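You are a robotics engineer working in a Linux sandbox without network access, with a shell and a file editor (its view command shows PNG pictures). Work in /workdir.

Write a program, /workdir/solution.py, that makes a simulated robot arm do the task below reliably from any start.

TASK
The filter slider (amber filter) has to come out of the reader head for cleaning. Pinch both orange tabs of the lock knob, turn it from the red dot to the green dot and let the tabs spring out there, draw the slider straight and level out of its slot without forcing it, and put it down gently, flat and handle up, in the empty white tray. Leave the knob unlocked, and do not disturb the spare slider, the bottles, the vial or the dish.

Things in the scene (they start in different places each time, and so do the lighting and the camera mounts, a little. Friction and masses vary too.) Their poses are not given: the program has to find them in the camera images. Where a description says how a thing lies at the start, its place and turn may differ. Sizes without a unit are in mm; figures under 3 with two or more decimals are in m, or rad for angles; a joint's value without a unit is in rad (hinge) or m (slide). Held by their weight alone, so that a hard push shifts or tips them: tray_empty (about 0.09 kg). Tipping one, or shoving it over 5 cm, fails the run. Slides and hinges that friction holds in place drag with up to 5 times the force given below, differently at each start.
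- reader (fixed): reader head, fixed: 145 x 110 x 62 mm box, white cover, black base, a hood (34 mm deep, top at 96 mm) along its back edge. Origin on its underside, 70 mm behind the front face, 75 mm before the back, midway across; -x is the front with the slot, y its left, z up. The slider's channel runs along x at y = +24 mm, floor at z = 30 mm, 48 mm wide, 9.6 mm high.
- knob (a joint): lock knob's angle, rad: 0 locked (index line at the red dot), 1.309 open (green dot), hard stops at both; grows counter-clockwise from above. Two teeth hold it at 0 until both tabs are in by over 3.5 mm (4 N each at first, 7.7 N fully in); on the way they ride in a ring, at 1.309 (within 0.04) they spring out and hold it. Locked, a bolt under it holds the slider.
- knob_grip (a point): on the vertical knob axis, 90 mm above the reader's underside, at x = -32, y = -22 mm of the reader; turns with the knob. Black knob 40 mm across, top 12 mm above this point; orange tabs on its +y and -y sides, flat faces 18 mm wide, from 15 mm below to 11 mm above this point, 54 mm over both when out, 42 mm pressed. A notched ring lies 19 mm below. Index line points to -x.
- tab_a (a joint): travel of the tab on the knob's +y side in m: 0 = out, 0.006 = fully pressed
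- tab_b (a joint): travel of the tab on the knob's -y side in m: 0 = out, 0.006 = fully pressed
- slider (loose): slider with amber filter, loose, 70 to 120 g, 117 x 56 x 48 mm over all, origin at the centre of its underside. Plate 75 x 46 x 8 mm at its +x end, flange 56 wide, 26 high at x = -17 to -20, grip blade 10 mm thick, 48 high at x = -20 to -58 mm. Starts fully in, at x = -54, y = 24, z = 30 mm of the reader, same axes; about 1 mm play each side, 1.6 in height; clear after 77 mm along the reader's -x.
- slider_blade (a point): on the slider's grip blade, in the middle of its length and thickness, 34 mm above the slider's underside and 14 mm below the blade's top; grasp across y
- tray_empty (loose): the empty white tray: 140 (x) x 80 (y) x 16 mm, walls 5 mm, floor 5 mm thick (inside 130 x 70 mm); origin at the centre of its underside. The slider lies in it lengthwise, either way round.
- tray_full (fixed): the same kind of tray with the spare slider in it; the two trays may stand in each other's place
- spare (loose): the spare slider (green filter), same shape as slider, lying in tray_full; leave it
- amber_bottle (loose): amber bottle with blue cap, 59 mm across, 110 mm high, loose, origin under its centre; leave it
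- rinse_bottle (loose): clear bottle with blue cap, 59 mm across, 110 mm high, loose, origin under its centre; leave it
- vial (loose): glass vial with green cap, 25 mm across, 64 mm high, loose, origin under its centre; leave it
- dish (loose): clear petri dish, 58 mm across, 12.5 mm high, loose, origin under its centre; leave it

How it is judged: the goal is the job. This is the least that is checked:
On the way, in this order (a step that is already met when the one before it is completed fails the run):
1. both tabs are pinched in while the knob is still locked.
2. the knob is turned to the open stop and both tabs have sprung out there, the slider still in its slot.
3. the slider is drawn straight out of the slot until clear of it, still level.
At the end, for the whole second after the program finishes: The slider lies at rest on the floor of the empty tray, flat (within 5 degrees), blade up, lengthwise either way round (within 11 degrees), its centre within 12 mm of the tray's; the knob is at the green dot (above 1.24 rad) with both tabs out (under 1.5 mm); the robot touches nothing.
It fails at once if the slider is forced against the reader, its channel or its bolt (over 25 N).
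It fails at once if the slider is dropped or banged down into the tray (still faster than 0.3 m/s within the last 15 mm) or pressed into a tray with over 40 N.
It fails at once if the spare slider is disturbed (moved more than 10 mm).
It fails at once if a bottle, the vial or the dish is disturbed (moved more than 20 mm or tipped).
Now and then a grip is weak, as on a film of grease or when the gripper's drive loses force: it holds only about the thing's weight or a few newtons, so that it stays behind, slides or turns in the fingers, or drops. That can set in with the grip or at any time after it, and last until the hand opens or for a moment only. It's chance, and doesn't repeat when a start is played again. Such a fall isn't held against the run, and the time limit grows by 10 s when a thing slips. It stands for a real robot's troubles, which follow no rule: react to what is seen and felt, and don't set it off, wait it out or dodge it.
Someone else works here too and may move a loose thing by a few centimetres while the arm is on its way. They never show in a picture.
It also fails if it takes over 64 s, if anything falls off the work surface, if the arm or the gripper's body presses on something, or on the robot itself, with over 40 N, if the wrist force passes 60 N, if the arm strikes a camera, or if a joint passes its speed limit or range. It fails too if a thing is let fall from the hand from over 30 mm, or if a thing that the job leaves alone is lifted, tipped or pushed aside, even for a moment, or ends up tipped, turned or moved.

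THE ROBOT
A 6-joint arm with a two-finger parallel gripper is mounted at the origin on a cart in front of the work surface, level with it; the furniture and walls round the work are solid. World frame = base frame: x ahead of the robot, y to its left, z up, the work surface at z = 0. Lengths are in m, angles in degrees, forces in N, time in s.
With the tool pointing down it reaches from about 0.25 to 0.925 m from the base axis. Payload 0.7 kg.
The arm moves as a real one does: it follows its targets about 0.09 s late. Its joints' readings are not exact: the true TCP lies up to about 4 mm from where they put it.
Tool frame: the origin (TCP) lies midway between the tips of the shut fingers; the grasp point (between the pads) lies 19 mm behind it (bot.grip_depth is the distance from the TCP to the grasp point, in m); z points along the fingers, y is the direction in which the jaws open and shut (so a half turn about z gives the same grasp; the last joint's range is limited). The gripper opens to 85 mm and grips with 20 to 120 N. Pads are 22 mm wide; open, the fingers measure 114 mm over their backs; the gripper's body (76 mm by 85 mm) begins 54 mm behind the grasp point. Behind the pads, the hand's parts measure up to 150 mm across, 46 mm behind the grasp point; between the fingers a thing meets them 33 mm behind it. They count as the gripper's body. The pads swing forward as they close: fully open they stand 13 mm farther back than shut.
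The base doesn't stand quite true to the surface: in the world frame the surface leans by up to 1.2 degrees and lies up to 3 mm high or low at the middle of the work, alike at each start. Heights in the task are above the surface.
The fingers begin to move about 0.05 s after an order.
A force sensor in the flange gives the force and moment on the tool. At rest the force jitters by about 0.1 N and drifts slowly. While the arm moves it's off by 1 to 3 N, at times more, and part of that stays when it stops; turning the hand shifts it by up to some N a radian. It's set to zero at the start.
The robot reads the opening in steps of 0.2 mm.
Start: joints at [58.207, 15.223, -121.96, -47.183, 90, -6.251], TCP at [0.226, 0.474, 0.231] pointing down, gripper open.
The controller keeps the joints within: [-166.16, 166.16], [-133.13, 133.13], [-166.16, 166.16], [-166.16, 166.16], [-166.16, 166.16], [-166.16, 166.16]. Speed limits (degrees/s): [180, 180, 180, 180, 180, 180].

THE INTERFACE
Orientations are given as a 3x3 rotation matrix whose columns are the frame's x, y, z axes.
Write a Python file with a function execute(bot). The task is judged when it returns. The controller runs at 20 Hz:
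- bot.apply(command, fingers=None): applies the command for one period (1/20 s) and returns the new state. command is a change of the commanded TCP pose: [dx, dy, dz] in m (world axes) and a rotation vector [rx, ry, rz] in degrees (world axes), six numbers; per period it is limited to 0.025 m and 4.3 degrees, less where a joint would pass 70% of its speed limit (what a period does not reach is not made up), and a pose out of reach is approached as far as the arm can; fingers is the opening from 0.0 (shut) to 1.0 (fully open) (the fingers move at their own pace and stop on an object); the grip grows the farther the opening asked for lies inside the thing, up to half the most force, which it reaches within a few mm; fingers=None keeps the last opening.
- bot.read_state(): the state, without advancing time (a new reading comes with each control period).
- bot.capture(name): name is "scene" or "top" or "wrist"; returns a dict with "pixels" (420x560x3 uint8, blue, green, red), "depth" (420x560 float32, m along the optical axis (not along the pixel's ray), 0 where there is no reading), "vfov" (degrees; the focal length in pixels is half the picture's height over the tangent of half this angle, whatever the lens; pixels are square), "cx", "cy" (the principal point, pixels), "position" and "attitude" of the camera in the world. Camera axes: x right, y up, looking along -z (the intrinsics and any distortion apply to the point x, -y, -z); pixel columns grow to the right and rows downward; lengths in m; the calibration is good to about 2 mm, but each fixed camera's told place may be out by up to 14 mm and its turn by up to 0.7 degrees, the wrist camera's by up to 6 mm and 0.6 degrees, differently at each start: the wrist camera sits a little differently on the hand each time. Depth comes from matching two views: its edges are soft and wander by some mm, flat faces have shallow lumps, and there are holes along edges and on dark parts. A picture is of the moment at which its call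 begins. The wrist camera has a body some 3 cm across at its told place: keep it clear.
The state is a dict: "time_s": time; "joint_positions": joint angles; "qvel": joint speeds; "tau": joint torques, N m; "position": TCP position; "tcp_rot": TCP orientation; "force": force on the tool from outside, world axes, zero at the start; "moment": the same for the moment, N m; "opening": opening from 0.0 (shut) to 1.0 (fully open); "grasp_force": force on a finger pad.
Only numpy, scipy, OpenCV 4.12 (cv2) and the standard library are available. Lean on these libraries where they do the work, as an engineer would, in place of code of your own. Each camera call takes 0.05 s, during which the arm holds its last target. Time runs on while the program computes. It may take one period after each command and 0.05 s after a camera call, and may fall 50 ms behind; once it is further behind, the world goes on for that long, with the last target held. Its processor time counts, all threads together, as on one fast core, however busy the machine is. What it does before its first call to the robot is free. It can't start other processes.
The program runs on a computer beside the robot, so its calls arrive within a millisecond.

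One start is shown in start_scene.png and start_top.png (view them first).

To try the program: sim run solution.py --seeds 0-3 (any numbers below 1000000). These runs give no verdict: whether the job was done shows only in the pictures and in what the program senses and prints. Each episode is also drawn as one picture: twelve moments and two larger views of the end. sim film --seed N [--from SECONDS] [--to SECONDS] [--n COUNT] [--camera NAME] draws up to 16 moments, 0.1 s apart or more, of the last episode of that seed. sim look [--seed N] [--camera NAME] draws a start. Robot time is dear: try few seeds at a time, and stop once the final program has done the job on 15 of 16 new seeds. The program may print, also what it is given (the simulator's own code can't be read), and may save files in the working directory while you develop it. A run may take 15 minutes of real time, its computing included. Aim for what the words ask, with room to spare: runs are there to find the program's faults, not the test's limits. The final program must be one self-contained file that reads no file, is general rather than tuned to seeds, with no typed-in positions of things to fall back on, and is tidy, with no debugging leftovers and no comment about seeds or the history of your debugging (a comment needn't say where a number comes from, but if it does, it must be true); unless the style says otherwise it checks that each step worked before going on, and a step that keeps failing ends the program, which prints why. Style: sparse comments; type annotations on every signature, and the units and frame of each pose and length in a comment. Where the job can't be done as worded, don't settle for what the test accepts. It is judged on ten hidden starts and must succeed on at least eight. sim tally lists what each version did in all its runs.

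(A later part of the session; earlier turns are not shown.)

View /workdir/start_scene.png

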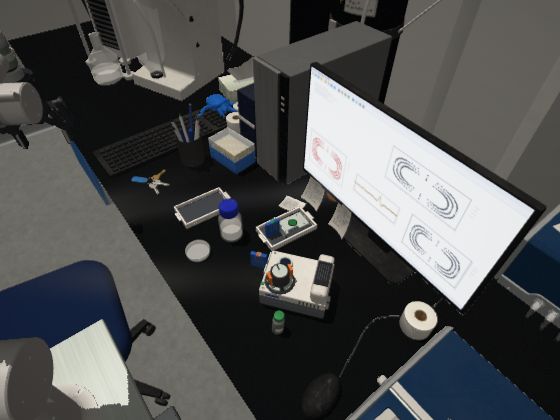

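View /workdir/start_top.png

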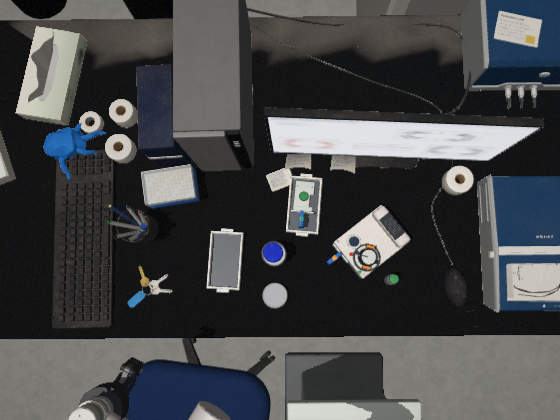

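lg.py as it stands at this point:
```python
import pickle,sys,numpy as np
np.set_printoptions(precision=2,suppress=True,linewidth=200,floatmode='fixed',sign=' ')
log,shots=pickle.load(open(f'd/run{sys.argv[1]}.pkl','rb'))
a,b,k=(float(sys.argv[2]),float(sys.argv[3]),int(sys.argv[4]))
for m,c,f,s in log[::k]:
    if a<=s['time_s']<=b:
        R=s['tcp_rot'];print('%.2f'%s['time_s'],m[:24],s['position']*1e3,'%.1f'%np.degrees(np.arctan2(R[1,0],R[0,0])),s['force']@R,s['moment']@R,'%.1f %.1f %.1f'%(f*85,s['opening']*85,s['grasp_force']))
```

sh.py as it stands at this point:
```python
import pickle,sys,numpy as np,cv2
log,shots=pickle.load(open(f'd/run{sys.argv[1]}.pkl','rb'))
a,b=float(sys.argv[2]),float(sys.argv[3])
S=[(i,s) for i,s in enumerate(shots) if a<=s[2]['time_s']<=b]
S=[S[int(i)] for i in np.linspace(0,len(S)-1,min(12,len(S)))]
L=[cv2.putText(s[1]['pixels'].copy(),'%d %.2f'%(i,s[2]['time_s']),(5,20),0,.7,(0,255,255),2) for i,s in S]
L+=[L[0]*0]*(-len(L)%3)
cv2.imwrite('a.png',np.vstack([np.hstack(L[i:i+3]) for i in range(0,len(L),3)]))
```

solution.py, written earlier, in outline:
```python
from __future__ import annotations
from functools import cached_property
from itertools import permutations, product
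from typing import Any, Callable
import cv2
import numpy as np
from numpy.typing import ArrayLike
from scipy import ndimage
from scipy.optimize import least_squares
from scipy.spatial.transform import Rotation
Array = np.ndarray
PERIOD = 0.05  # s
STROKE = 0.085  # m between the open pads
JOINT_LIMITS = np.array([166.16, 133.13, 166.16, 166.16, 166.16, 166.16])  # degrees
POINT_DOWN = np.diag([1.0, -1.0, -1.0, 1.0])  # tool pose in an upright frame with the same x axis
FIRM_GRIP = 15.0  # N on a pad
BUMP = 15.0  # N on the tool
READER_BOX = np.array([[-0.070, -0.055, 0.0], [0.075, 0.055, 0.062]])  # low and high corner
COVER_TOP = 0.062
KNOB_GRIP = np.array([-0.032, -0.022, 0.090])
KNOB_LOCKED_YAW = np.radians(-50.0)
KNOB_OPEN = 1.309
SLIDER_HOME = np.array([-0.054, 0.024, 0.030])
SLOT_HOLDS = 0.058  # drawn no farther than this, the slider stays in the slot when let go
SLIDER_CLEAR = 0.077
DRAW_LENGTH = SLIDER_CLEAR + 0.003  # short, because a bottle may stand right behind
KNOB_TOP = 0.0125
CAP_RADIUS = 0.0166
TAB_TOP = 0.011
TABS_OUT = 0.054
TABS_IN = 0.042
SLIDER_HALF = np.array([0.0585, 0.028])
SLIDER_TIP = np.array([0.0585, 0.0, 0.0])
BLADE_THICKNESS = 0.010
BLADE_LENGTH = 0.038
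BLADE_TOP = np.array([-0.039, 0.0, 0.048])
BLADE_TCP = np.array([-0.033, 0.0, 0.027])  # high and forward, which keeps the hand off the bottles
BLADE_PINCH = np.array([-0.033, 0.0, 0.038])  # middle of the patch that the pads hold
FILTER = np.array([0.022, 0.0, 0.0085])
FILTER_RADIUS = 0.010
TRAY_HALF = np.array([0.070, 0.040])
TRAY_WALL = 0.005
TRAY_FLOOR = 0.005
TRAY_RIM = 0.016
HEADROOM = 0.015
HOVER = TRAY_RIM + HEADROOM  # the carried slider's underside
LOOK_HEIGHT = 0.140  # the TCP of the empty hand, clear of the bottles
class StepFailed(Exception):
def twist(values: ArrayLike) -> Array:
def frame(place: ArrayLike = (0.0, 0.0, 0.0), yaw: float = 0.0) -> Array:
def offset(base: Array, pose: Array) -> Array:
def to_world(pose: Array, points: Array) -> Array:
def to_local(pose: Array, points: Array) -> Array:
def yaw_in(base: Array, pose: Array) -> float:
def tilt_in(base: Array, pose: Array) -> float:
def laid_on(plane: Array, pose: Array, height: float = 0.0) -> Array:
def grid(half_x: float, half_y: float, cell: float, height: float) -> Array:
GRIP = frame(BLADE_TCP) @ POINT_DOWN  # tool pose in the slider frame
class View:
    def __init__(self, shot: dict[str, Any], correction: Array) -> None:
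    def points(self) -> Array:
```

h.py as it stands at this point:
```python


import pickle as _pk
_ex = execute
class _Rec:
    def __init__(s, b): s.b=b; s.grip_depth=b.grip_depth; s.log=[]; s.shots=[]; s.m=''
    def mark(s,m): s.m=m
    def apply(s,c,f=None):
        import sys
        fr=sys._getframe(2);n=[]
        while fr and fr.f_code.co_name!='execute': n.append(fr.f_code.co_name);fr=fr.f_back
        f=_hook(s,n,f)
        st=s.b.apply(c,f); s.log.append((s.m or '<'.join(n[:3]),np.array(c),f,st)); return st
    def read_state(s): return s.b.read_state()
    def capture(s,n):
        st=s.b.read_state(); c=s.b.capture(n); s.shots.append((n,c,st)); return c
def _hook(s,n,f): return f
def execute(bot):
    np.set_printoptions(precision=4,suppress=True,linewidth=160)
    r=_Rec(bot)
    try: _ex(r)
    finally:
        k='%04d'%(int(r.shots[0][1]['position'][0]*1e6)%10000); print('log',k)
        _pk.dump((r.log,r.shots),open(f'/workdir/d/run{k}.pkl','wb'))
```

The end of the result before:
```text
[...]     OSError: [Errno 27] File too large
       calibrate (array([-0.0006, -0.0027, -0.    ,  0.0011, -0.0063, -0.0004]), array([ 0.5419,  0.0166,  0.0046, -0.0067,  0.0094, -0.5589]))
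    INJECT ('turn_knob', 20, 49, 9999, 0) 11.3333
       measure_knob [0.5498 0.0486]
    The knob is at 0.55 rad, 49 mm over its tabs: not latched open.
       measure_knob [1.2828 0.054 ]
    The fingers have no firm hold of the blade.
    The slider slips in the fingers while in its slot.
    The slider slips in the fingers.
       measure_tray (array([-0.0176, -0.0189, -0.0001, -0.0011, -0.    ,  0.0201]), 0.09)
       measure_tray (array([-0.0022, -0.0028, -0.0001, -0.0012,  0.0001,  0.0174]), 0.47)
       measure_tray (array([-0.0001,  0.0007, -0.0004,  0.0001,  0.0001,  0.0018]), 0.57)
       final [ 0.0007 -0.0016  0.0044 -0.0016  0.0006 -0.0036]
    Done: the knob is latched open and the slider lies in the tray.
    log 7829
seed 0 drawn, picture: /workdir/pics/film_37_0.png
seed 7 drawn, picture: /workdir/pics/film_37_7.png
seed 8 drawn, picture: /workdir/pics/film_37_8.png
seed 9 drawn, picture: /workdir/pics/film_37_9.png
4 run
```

```bash
cd /workdir; ls -la d/run*; sim film --seed 7 --from 31 --to 36 --n 12 --camera wrist; sim film --seed 9 --from 28 --to 48 --n 16 --camera wrist
```

View /workdir/pics/film_37_7.png

```text
-rw-r--r-- 1 agent agent 64696238 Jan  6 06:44 d/run1806.pkl
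-rw-r--r-- 1 agent agent 67108864 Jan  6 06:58 d/run3441.pkl
-rw-r--r-- 1 agent agent 67108864 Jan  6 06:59 d/run3834.pkl
-rw-r--r-- 1 agent agent 51440713 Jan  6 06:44 d/run4143.pkl
-rw-r--r-- 1 agent agent 61451071 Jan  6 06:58 d/run4361.pkl
-rw-r--r-- 1 agent agent 66368381 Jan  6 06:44 d/run5444.pkl
-rw-r--r-- 1 agent agent 67108864 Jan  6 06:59 d/run7829.pkl
-rw-r--r-- 1 agent agent 56379124 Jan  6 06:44 d/run9446.pkl
picture: /workdir/pics/part_1_7.png
picture: /workdir/pics/part_2_9.png
```

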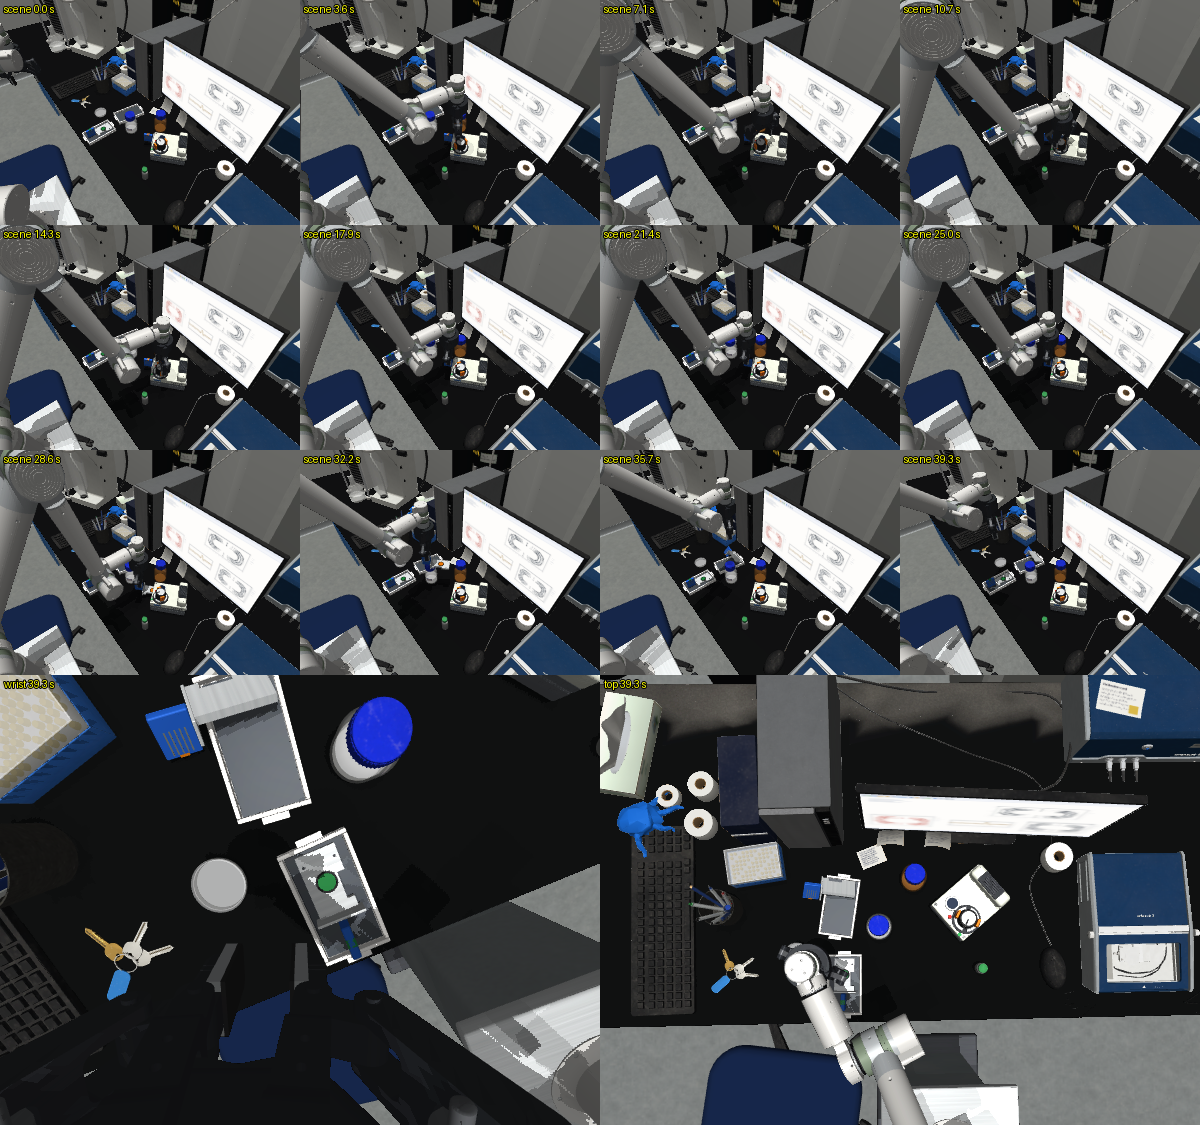

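```bash
cd /workdir; python3 - <<'E'
import pickle
for k in('3441','3834','7829'):
    u=pickle._Unpickler(open(f'd/run{k}.pkl','rb'))
    try:u.load()
    except Exception as e: pass
    V=[v for v in u.memo.values() if isinstance(v,tuple)]
    log=[v for v in V if len(v)==4 and isinstance(v[3],dict)];shots=[v for v in V if len(v)==3 and isinstance(v[1],dict)]
    pickle.dump((log,shots),open(f'd/run{k}.pkl','wb'))
    print(k,len(log),len(shots),' '.join('%.1f:%.0f'%(s['time_s'],s['grasp_force']) for m,c,f,s in log[::4] if f*85<5))
s=open('h.py').read()
s=s.replace("_pk.dump((r.log,r.shots),open(f'/workdir/d/run{k}.pkl','wb'))","""b=_pk.dumps((r.log,r.shots))
        for i in range(0,len(b),60000000): open(f'/workdir/d/run{k}.part{i//60000000}','wb').write(b[i:i+60000000])""")
open('h.py','w').write(s)
E
cat > join.sh <<'E'
for f in d/*.part0; do b=${f%.part0}; cat $b.part* > $b.pkl; rm $b.part*; done
E
python3 lg.py 4361 22 23 4; python3 lg.py 3441 32.1 33 1
```

View /workdir/pics/part_2_9.png

```text
3441 737 40 19.7:20 19.9:20 20.1:20 20.4:20 20.6:20 26.8:59 27.0:59 27.3:59 27.5:59 27.7:59 28.0:59 28.2:59 28.4:59 28.6:59 28.9:59 29.1:59 29.3:59 29.6:59 29.8:59 30.0:59 30.3:59 30.5:59 30.9:59 31.1:59 31.4:59 31.6:59 31.9:59 32.1:59
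3834 720 40 19.5:59 19.7:59 19.9:59 20.1:59 20.4:59 20.6:59 20.8:59 21.1:59 21.3:59 21.5:59 21.7:59 22.0:59 22.2:59 22.5:59 22.7:59 22.9:59 23.1:59 23.3:59 23.8:65 24.0:65 24.3:65 24.5:65 25.0:0 25.2:0 31.6:41 31.9:41 32.0:40 32.2:64 32.6:64 32.9:64 33.1:64 33.4:64 33.6:64 33.8:64 34.1:64 34.3:64 34.5:64 34.7:64 34.9:64 35.1:64
7829 1033 40 27.1:3 27.3:3 33.4:59 33.6:59 33.8:59 34.0:59 34.3:59 34.5:59 34.7:59 34.9:28 35.2:7 35.4:64 35.6:64 41.9:59 42.1:59 42.3:60 42.5:59 42.8:59 43.0:59 43.3:59 43.5:59 43.7:59 43.9:59 44.1:59 44.6:59 44.8:59 45.0:59 45.3:59 45.5:59 45.8:59 46.0:59 46.2:65 46.5:65 46.7:65 47.0:65 47.2:65 47.5:65 47.7:65 47.9:65 48.2:65 48.4:65 48.7:65 49.1:65 49.3:65 49.6:65 49.9:65 50.1:65 50.3:65 50.5:65 50.7:65 50.9:65 51.1:65
22.26 step<pull<draw [ 449.21  165.59   63.35] -56.0 [ 12.44   3.36   1.49] [-0.11  0.40  0.12] 4.0 8.5 58.5
22.46 step<pull<draw [ 446.56  169.86   63.55] -56.0 [ 11.98   3.01   0.05] [-0.12  0.45  0.12] 10.0 9.9 0.1
22.66 step<hold<draw [ 443.27  174.64   63.51] -56.0 [ 12.42   3.61   0.31] [-0.09  0.45  0.13] 10.0 9.9 0.1
22.91 step<pull<draw [ 442.13  176.27   63.46] -56.1 [12.45  3.19 -0.45] [-0.07  0.50  0.13] 10.0 9.9 0.1
32.12 step<move<carry [ 499.90  132.63  167.03] -46.7 [ 1.61  4.26 -0.72] [-0.09  0.03  0.06] 4.0 8.5 58.6
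32.17 step<move<carry [ 502.48  138.20  166.11] -46.0 [-0.09  6.00  2.11] [-0.21  0.02  0.07] 4.0 8.5 58.6
32.23 step<move<carry [ 506.85  145.90  165.55] -44.7 [ 0.58  5.56  1.09] [-0.14  0.00  0.05] 4.0 8.5 58.6
32.27 step<move<carry [ 512.16  154.83  165.39] -43.0 [ 1.79  3.90  2.64] [-0.11  0.02  0.06] 9.9 8.5 58.6
32.33 step<move<carry [ 517.40  164.12  165.27] -40.9 [ 0.08  5.42  1.72] [-0.08  0.02  0.06] 9.9 9.9 1.7
32.38 step<hold<carry [ 522.18  173.31  165.16] -38.8 [ 1.95  3.16 -0.28] [ 0.06  0.04  0.06] 9.9 9.9 0.5
32.42 step<hold<carry [ 524.98  179.10  164.95] -37.6 [ 1.21  1.63  0.49] [ 0.08  0.02  0.04] 9.9 9.9 0.4
32.48 step<hold<carry [ 525.46  180.86  164.41] -37.1 [ 0.50  3.04  0.34] [-0.04  0.05  0.01] 9.9 9.9 1.3
32.52 step<hold<carry [ 525.25  180.92  163.94] -37.0 [ 0.79  4.61  0.83] [-0.10  0.05  0.05] 9.9 9.9 0.3
32.62 step<move<carry [ 525.14  180.89  163.61] -36.9 [ 0.98  4.63 -0.05] [-0.08  0.03  0.05] 9.9 9.9 0.2
32.73 step<move<carry [ 525.17  180.90  163.59] -36.9 [ 1.22  4.24  0.29] [-0.08  0.06  0.06] 9.9 9.9 0.4
32.77 step<move<carry [ 525.08  180.88  163.48] -36.9 [ 0.96  4.19  0.09] [-0.06  0.04  0.04] 9.9 9.9 0.3
32.83 step<move<carry [ 524.62  180.77  164.00] -36.9 [ 1.41  4.53  2.57] [-0.08  0.06  0.05] 9.9 9.9 0.3
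32.88 step<move<carry [ 524.37  180.71  167.02] -36.9 [ 0.54  3.86  1.67] [-0.08  0.04  0.04] 9.9 9.9 0.2
32.92 step<move<carry [ 524.78  180.81  172.50] -36.8 [ 0.72  4.48  1.37] [-0.13  0.02  0.04] 9.9 9.9 0.3
```

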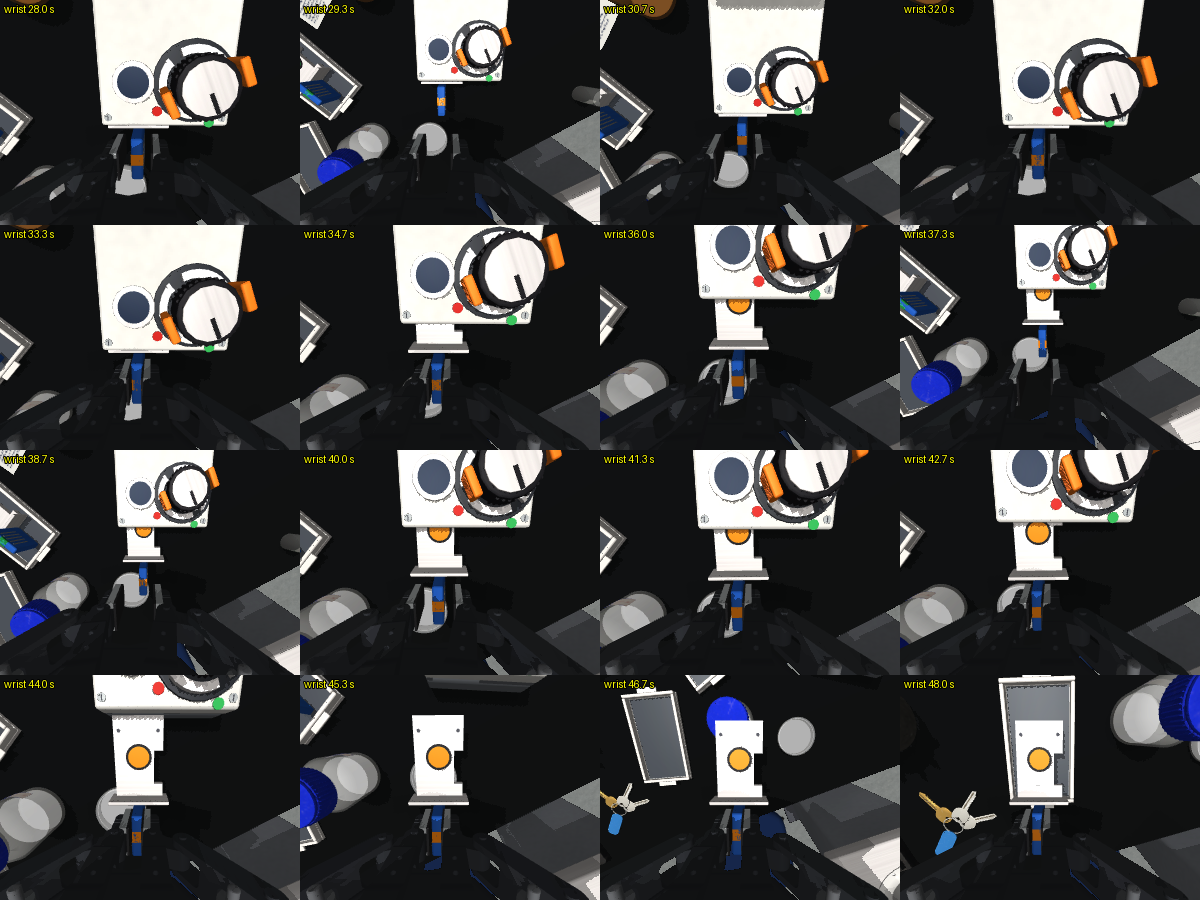

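```bash
cd /workdir; cat > t5.py <<'E'
from solution import *
import pickle,sys
np.set_printoptions(precision=1,suppress=True,linewidth=170)
k=sys.argv[1];a,b=float(sys.argv[2]),float(sys.argv[3])
log,shots=pickle.load(open(f'd/run{k}.pkl','rb'));print(k)
R=twist(eval(sys.argv[4])) if len(sys.argv)>4 else None
for i,(n,c,s) in enumerate(shots):
    if n!='wrist' or not a<s['time_s']<b:continue
    T=frame(s['position']);T[:3,:3]=s['tcp_rot'];v=View(c,np.eye(4))
    h=find_held_slider(v,T);l=None if R is None else find_blade(v,R)
    print(i,'%.2f %.1f %.1f'%(s['time_s'],s['grasp_force'],s['opening']*85),s['position']*1e3,h if h is None else offset(T@np.linalg.inv(GRIP),h)*[1e3,1e3,1e3,57.3,57.3,57.3],'' if l is None else to_local(T,l)*1e3)
E
python3 t5.py 4361 22 40; python3 t5.py 3441 19 21.5 "[0.5707,-0.0479,0.0051,-0.008,0.0085,-0.8571]"; python3 t5.py 3441 32 35;python3 t5.py 3834 23 25.5; python3 lg.py 3834 23.2 23.9 1; python3 lg.py 7829 45.9 46.4 1; python3 lg.py 7829 34.8 35.4 1;  python3 lg.py 3441 19.1 20.7 2; python3 t5.py 7829 45 48
```

```text
4361
11 22.11 58.5 8.5 [449.7 164.8  63.3] [-2.4 -1.7 -0.3  0.5  0.2 -0. ] 
12 22.16 58.5 8.5 [449.5 165.2  63.3] [-2.4 -1.7 -0.3  0.5  0.2 -0. ] 
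13 22.71 0.1 9.9 [443.1 174.9  63.5] [ 6.3 -1.8 -8.1  0.5 -8.4  0. ] 
14 23.26 0.1 9.9 [436.8 184.   63.5] [17.5 -1.8 -8.   0.5 -8.4  0. ] 
15 23.81 0.1 9.9 [430.7 193.1  63.5] [28.3 -1.8 -8.1  0.5 -8.3  0. ] 
16 24.36 0.0 9.9 [424.4 202.2  63.3] [39.5 -1.6 -7.8  0.4 -8.2  0. ] 
17 24.91 0.0 9.9 [418.4 211.3  63.5] None 
18 24.96 0.0 9.9 [418.4 211.3  63.5] None 
19 27.26 0.0 22.1 [399.6 240.9 146.2] None 
20 32.66 59.0 8.5 [447.7 166.7  62.2] [-4.3 -1.8 -0.8  0.6 -0.5  0. ] 
21 32.71 59.0 8.5 [447.8 166.6  62.4] [-4.4 -1.8 -0.7  0.4 -0.4  0. ] 
22 33.26 58.7 8.5 [443.1 175.9  62.8] [-4.5 -1.8 -0.8  0.5 -0.2  0. ] 
23 33.81 58.7 8.5 [437.5 183.   62.8] [-4.5 -1.9 -0.9  0.5 -0.2  0. ] 
24 33.86 58.7 8.5 [437.6 183.   62.8] [-4.5 -1.9 -0.9  0.5 -0.2  0. ] 
26 33.96 58.7 8.5 [437.6 183.   62.9] [-4.5 -1.9 -0.9  0.5 -0.2  0. ] 
27 34.06 58.7 8.5 [437.6 183.   62.9] [-4.5 -1.9 -0.8  0.4 -0.2  0. ] 
28 34.36 58.7 8.5 [432.8 196.3  64.5] [-4.5 -1.8 -0.9  0.5 -0.2  0. ] 
29 34.66 58.7 8.5 [427.5 239.7  67.3] [-4.4 -1.7 -0.8  0.4 -0.2  0. ] 
30 34.96 58.7 8.5 [423.3 264.6  67.9] [-4.7 -1.9 -0.8  0.5 -0.2  0. ] 
31 35.31 58.7 8.5 [422.4 270.   65.8] [-4.6 -1.9 -0.8  0.4 -0.2  0. ] 
32 35.57 58.7 8.5 [422.4 270.1  64.9] [-4.6 -1.9 -0.9  0.5 -0.2  0. ] 
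33 36.72 58.7 8.5 [418.9 269.   41.2] [-4.6 -1.9 -0.8  0.5 -0.2  0. ] 
3441
5 19.88 20.5 9.4 [532.5  33.6  62.5] None [ -3.9  -3.6 -21. ]
6 20.27 20.5 9.4 [528.6  37.2  61.7] None [  0.8  -3.4 -21.7]
3441
25 32.02 58.6 8.5 [492.  116.8 166.5] [-0.3  1.5 -0.9 -0.1  0.4  0. ] 
26 32.52 0.3 9.9 [525.3 180.9 163.9] [-21.2   1.1 -17.5  -0.2  27.6   0.1] 
27 32.62 0.2 9.9 [525.1 180.9 163.6] [-18.6   1.1 -19.4  -0.3  25.    0.1] 
28 32.92 0.3 9.9 [524.8 180.8 172.5] [-17.5   0.8 -28.1  -0.5  25.5   0.1] 
29 33.17 0.5 9.9 [531.4 182.4 182.2] [-27.7   0.8 -32.3  -0.9  35.    0.3] 
30 33.27 0.5 9.9 [531.4 182.3 182.2] [-27.7   0.9 -32.3  -0.9  34.9   0.3] 
31 33.58 0.7 9.9 [531.5 183.3 195.7] [-34.2  -1.8 -36.1  -3.1  40.8   1.2] 
32 33.83 0.6 9.9 [540.5 187.7 203.1] [-42.   -0.1 -37.   -3.   47.6   1.3] 
33 33.92 0.7 9.9 [540.4 187.7 201.9] [-41.4   0.3 -37.2  -2.8  47.    1.2] 
34 34.23 0.6 9.9 [538.6 187.3 208.2] [-42.7  -1.2 -37.1  -3.5  48.2   1.6] 
35 34.52 0.4 9.9 [565.6 208.5 217.1] [-50.4  -0.1 -37.2  -2.6  54.8   1.3] 
36 34.77 0.0 9.9 [569.7 220.3 201.6] None 
37 34.83 0.0 9.9 [569.8 220.4 201.7] None 
3834
14 23.33 58.7 8.7 [467.2 170.6  62.1] [-1.5  1.2 -0.2 -0.2  0.2  0. ] 
15 23.38 58.7 8.7 [467.3 170.6  62.2] [-1.5  1.1 -0.1 -0.3  0.2  0. ] 
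17 23.48 58.7 8.7 [467.3 170.6  62.2] [-1.5  1.2 -0.1 -0.1  0.2  0. ] 
18 23.58 58.7 8.7 [467.3 170.7  62.2] [-1.5  1.2 -0.1 -0.2  0.2  0. ] 
19 23.93 64.6 8.2 [462.7 174.7  62.6] [-5.8  1.1 -5.8 -0.2  6.7  0. ] 
20 24.03 64.6 8.2 [462.7 174.7  62.6] [-5.8  1.1 -5.8 -0.1  6.6  0. ] 
21 24.33 64.6 8.2 [460.2 180.9  69.9] [-5.8  1.1 -5.8 -0.1  6.6  0. ] 
22 24.63 64.6 8.2 [434.5 212.2  73.3] [-5.8  1.1 -5.8 -0.2  6.6  0. ] 
23 24.93 0.0 11.0 [397.4 236.1  75.3] [  1.2  -8.9 -22.1 -25.7 -12.9  -3. ] 
23.23 step<hold<draw [ 468.23  169.94   62.15] -32.2 [-4.78 -6.89  0.66] [ 0.00 -0.05  0.05] 4.0 8.7 58.7
23.28 step<hold<draw [ 467.43  170.43   62.12] -32.2 [-4.82 -6.91  0.87] [ 0.01 -0.06  0.05] 4.0 8.7 58.7
23.33 step<hold<draw [ 467.25  170.59   62.13] -32.2 [-5.45 -6.60  1.55] [ 0.00 -0.03  0.04] 4.0 8.7 58.7
23.58 step<move<carry [ 467.27  170.66   62.16] -32.2 [-5.21 -6.45  1.44] [ 0.01 -0.02  0.04] 4.0 8.7 58.7
23.68 step<move<carry [ 467.43  170.70   62.57] -32.2 [-4.91 -6.32  1.20] [-0.02  0.02  0.04] 4.0 9.4 28.4
23.73 step<move<carry [ 466.82  171.22   62.69] -32.3 [-4.16 -7.22  1.07] [-0.01  0.07  0.04] 4.0 9.6 11.8
23.78 step<hold<carry [ 464.92  172.70   62.62] -32.3 [-3.88 -7.59  1.03] [-0.07  0.02  0.06] 4.0 8.2 64.6
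23.83 step<hold<carry [ 463.26  173.99   62.51] -32.2 [-4.60 -6.50  2.21] [ 0.00 -0.06  0.04] 4.0 8.2 64.6
23.88 step<hold<carry [ 462.70  174.56   62.51] -32.1 [-5.13 -6.87  1.21] [ 0.00 -0.05  0.04] 4.0 8.2 64.6
45.93 step<move<carry [ 378.14  206.86  160.48] -25.2 [-1.11  5.72  2.35] [-0.00  0.01 -0.09] 4.0 8.5 58.7
45.98 step<move<carry [ 377.95  217.51  162.35] -24.4 [-1.25  6.23  2.27] [-0.01 -0.03 -0.10] 4.0 8.5 58.7
46.08 step<move<carry [ 379.43  235.20  163.48] -23.1 [-3.22  4.85  1.56] [ 0.03 -0.03 -0.09] 4.0 8.5 58.2
46.13 step<move<carry [ 380.70  241.48  163.02] -22.7 [-3.13  5.67  0.87] [-0.09  0.03 -0.08] 4.0 9.6 13.2
46.18 step<hold<carry [ 383.27  250.04  162.69] -22.2 [-1.94  2.54  2.39] [ 0.17 -0.04 -0.08] 4.0 8.2 64.6
46.23 step<hold<carry [ 385.60  256.17  162.56] -21.8 [-4.48  0.90  1.40] [ 0.21 -0.01 -0.10] 4.0 8.2 64.6
46.28 step<hold<carry [ 386.37  258.14  162.08] -21.6 [-3.50  2.80  1.55] [ 0.10 -0.01 -0.09] 4.0 8.2 64.6
46.33 step<hold<carry [ 386.33  258.23  161.53] -21.7 [-2.74  4.03  1.55] [ 0.03 -0.00 -0.09] 4.0 8.2 64.6
34.83 step<pull<draw [ 458.34   98.06   63.10] -32.0 [-1.44  4.05  2.11] [ 0.01 -0.00 -0.07] 4.0 8.5 58.7
34.88 step<pull<draw [ 457.05   98.96   63.17] -32.0 [-1.31  3.47  2.41] [ 0.02  0.00 -0.07] 4.0 8.5 58.6
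34.93 step<pull<draw [ 455.77   99.85   63.23] -32.0 [-1.11  4.41  1.35] [ 0.02 -0.01 -0.07] 4.0 9.4 28.5
35.03 step<pull<draw [ 453.75  101.24   63.34] -32.0 [-1.55  4.34  1.89] [ 0.01  0.01 -0.08] 4.0 9.9 7.6
35.08 step<pull<draw [ 453.15  101.73   63.44] -32.0 [-0.99  4.28  1.42] [ 0.02  0.08 -0.08] 4.0 9.9 7.2
35.13 step<pull<draw [ 452.12  102.41   63.50] -32.0 [-2.49  5.00  1.06] [ 0.03  0.05 -0.10] 4.0 9.9 7.1
35.18 step<pull<draw [ 450.78  103.19   63.49] -32.0 [-2.61  4.82  0.94] [ 0.02  0.05 -0.09] 4.0 9.9 7.1
35.23 step<pull<draw [ 449.37  104.03   63.47] -32.0 [-1.91  4.01  1.58] [ 0.03  0.05 -0.09] 4.0 9.9 7.0
35.28 step<pull<draw [ 447.99  104.87   63.46] -32.0 [-1.85  3.91  1.06] [ 0.02  0.04 -0.09] 4.0 9.9 6.9
35.33 step<pull<draw [ 446.70  105.70   63.49] -32.0 [-2.10  4.63  0.70] [-0.01  0.14 -0.09] 4.0 9.9 6.7
19.18 step<grasp<transfer [ 532.46   33.60   62.49] -49.1 [ 1.96  4.06 -0.13] [-0.05  0.05  0.06] 8.8 9.6 12.2
19.27 step<grasp<transfer [ 532.53   33.59   62.56] -49.1 [ 1.53  4.75 -2.73] [-0.17 -0.03  0.06] 7.6 8.9 38.8
19.38 step<grasp<transfer [ 532.58   33.58   62.60] -49.1 [ 1.00  4.42 -4.11] [-0.20 -0.07  0.07] 6.4 8.5 59.1
19.48 step<grasp<transfer [ 532.54   33.59   62.55] -49.1 [ 2.12  3.78  0.94] [-0.11  0.05  0.06] 5.2 9.4 26.9
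19.57 step<grasp<transfer [ 532.53   33.58   62.54] -49.1 [ 1.85  3.55  0.89] [-0.07  0.03  0.06] 4.0 9.4 20.6
19.68 step<grasp<transfer [ 532.53   33.58   62.54] -49.1 [ 1.27  3.67  1.11] [-0.08  0.03  0.06] 4.0 9.4 20.5
19.77 step<grasp<transfer [ 532.53   33.58   62.54] -49.1 [ 1.35  4.06  1.41] [-0.10  0.02  0.06] 4.0 9.4 20.5
19.88 step<move<draw [ 532.53   33.58   62.54] -49.1 [ 1.68  3.71  1.13] [-0.07  0.03  0.05] 4.0 9.4 20.5
20.02 step<pull<draw [ 532.27   33.64   62.45] -49.1 [ 1.72  2.12 -0.80] [ 0.33  0.06  0.01] 4.0 9.4 20.5
20.12 step<pull<draw [ 531.27   34.05   62.32] -49.3 [ 3.06 -1.85 -0.36] [ 1.16  0.35 -0.12] 4.0 9.4 20.5
20.23 step<pull<draw [ 529.60   35.94   61.99] -49.3 [ 2.89 -4.11 -0.99] [ 1.24  0.33 -0.14] 4.0 9.4 20.5
20.38 step<hold<draw [ 526.85   39.16   61.22] -49.3 [ 3.31 -1.73 -0.36] [ 1.18  0.33 -0.14] 4.0 9.4 20.5
20.48 step<hold<draw [ 526.64   39.42   61.16] -49.3 [ 3.21 -1.39 -0.90] [ 1.15  0.32 -0.13] 4.0 9.4 20.4
20.57 step<release<transfer [ 526.64   39.42   61.16] -49.3 [ 3.83 -1.59 -0.92] [ 1.16  0.33 -0.15] 4.0 9.4 20.5
20.68 step<release<transfer [ 526.64   39.42   61.16] -49.3 [ 3.57 -1.66 -0.90] [ 1.15  0.32 -0.15] 8.0 9.4 20.5
7829
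24 45.08 58.7 8.5 [405.5 138.9  74.1] [-1.4 -2.9 -0.2 -0.  -0.5 -0. ] 
25 45.38 58.7 8.5 [392.1 156.2  99.7] [-1.4 -2.8 -0.1  0.  -0.5  0. ] 
26 45.68 58.7 8.5 [382.6 177.6 136.5] [-1.4 -2.8 -0.1 -0.1 -0.5 -0. ] 
27 45.98 58.7 8.5 [378.  217.5 162.3] [-1.4 -2.8 -0.1  0.  -0.5  0. ] 
28 46.33 64.6 8.2 [386.3 258.2 161.5] [-5.3 -3.  -5.5  0.   5.1 -0. ] 
29 46.43 64.6 8.2 [386.4 258.3 161.2] [-5.3 -3.1 -5.5 -0.1  5.2  0. ] 
30 46.73 64.6 8.2 [386.6 258.4 166.2] [-5.3 -3.1 -5.5 -0.1  5.2  0. ] 
31 47.03 64.6 8.2 [379.  284.2 174.1] [-5.3 -3.  -5.5 -0.1  5.2  0. ] 
32 47.33 64.6 8.2 [376.4 328.6 168.1] [-5.3 -3.  -5.5 -0.1  5.1  0. ] 
33 47.63 64.6 8.2 [390.7 351.7 123.2] [-5.3 -3.  -5.5  0.   5.2 -0. ] 
34 47.93 64.7 8.2 [412.2 366.4  80.6] [-5.3 -3.  -5.5 -0.   5.2  0. ]
```

```bash
cd /workdir; cat > fs.py <<'E'
import pickle,sys,numpy as np
np.set_printoptions(precision=1,suppress=True)
for k in sys.argv[1:]:
    log,shots=pickle.load(open(f'd/run{k}.pkl','rb'));z=0;P={}
    for m,c,f,s in log:
        if 'tare' in m: z=s['force']
        for n in('pull','close','carry','lower','lay_flat'):
            if n in m and f*85<20: P[n]=np.maximum(P.get(n,0),abs((s['force']-z)@s['tcp_rot']))
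    print(k,*[f'{a} {b}' for a,b in P.items()],'| weak',' '.join('%.2f:%.0f'%(s['time_s'],s['grasp_force']) for m,c,f,s in log[::2] if (f*85<5.01 or 37.9<f*85<38.1 and 'turn' in m) and s['grasp_force']<35)[:150])
E
python3 fs.py 4143 9446 1806 5444 4361 3441 3834 7829; python3 sh.py 7829 47.5 60
```

View /workdir/a.png

```text
4143 carry [2.8 4.2 3.4] lower [2.1 1.1 7.8] | weak 
9446 carry [2.9 4.2 3. ] lower [ 4.2  0.9 11.3] | weak 
1806 carry [4.3 1.8 3.4] lower [1.3 0.9 8.5] | weak 
5444 carry [2.  3.3 3.5] lower [1.7 1.4 9.4] | weak 18.86:28 18.96:7 19.06:6
4361 pull [2.4 4.5 5.2] carry [2.5 4.4 4.2] lower [ 2.2  2.1 10.6] | weak 
3441 pull [3.1 8.6 3.7] carry [2.  2.6 4. ] | weak 19.57:21 19.68:20 19.77:20 19.88:20 20.02:20 20.12:20 20.23:20 20.38:20 20.48:20 20.57:20
3834 pull [2.  6.8 3.2] carry [2.1 4.  3.3] lower [2.3 1.6 7.4] lay_flat [3.2 1.6 8. ] | weak 23.68:28 25.03:0 25.13:0 25.23:0
7829 pull [2.1 5.7 2.7] carry [2.3 2.7 3.2] lower [2.  1.1 5.8] lay_flat [1.3 0.6 6.7] | weak 27.03:4 27.13:3 27.23:3 27.33:3 34.93:28 35.08:7 35.18:7 35.28:7 46.13:13
```

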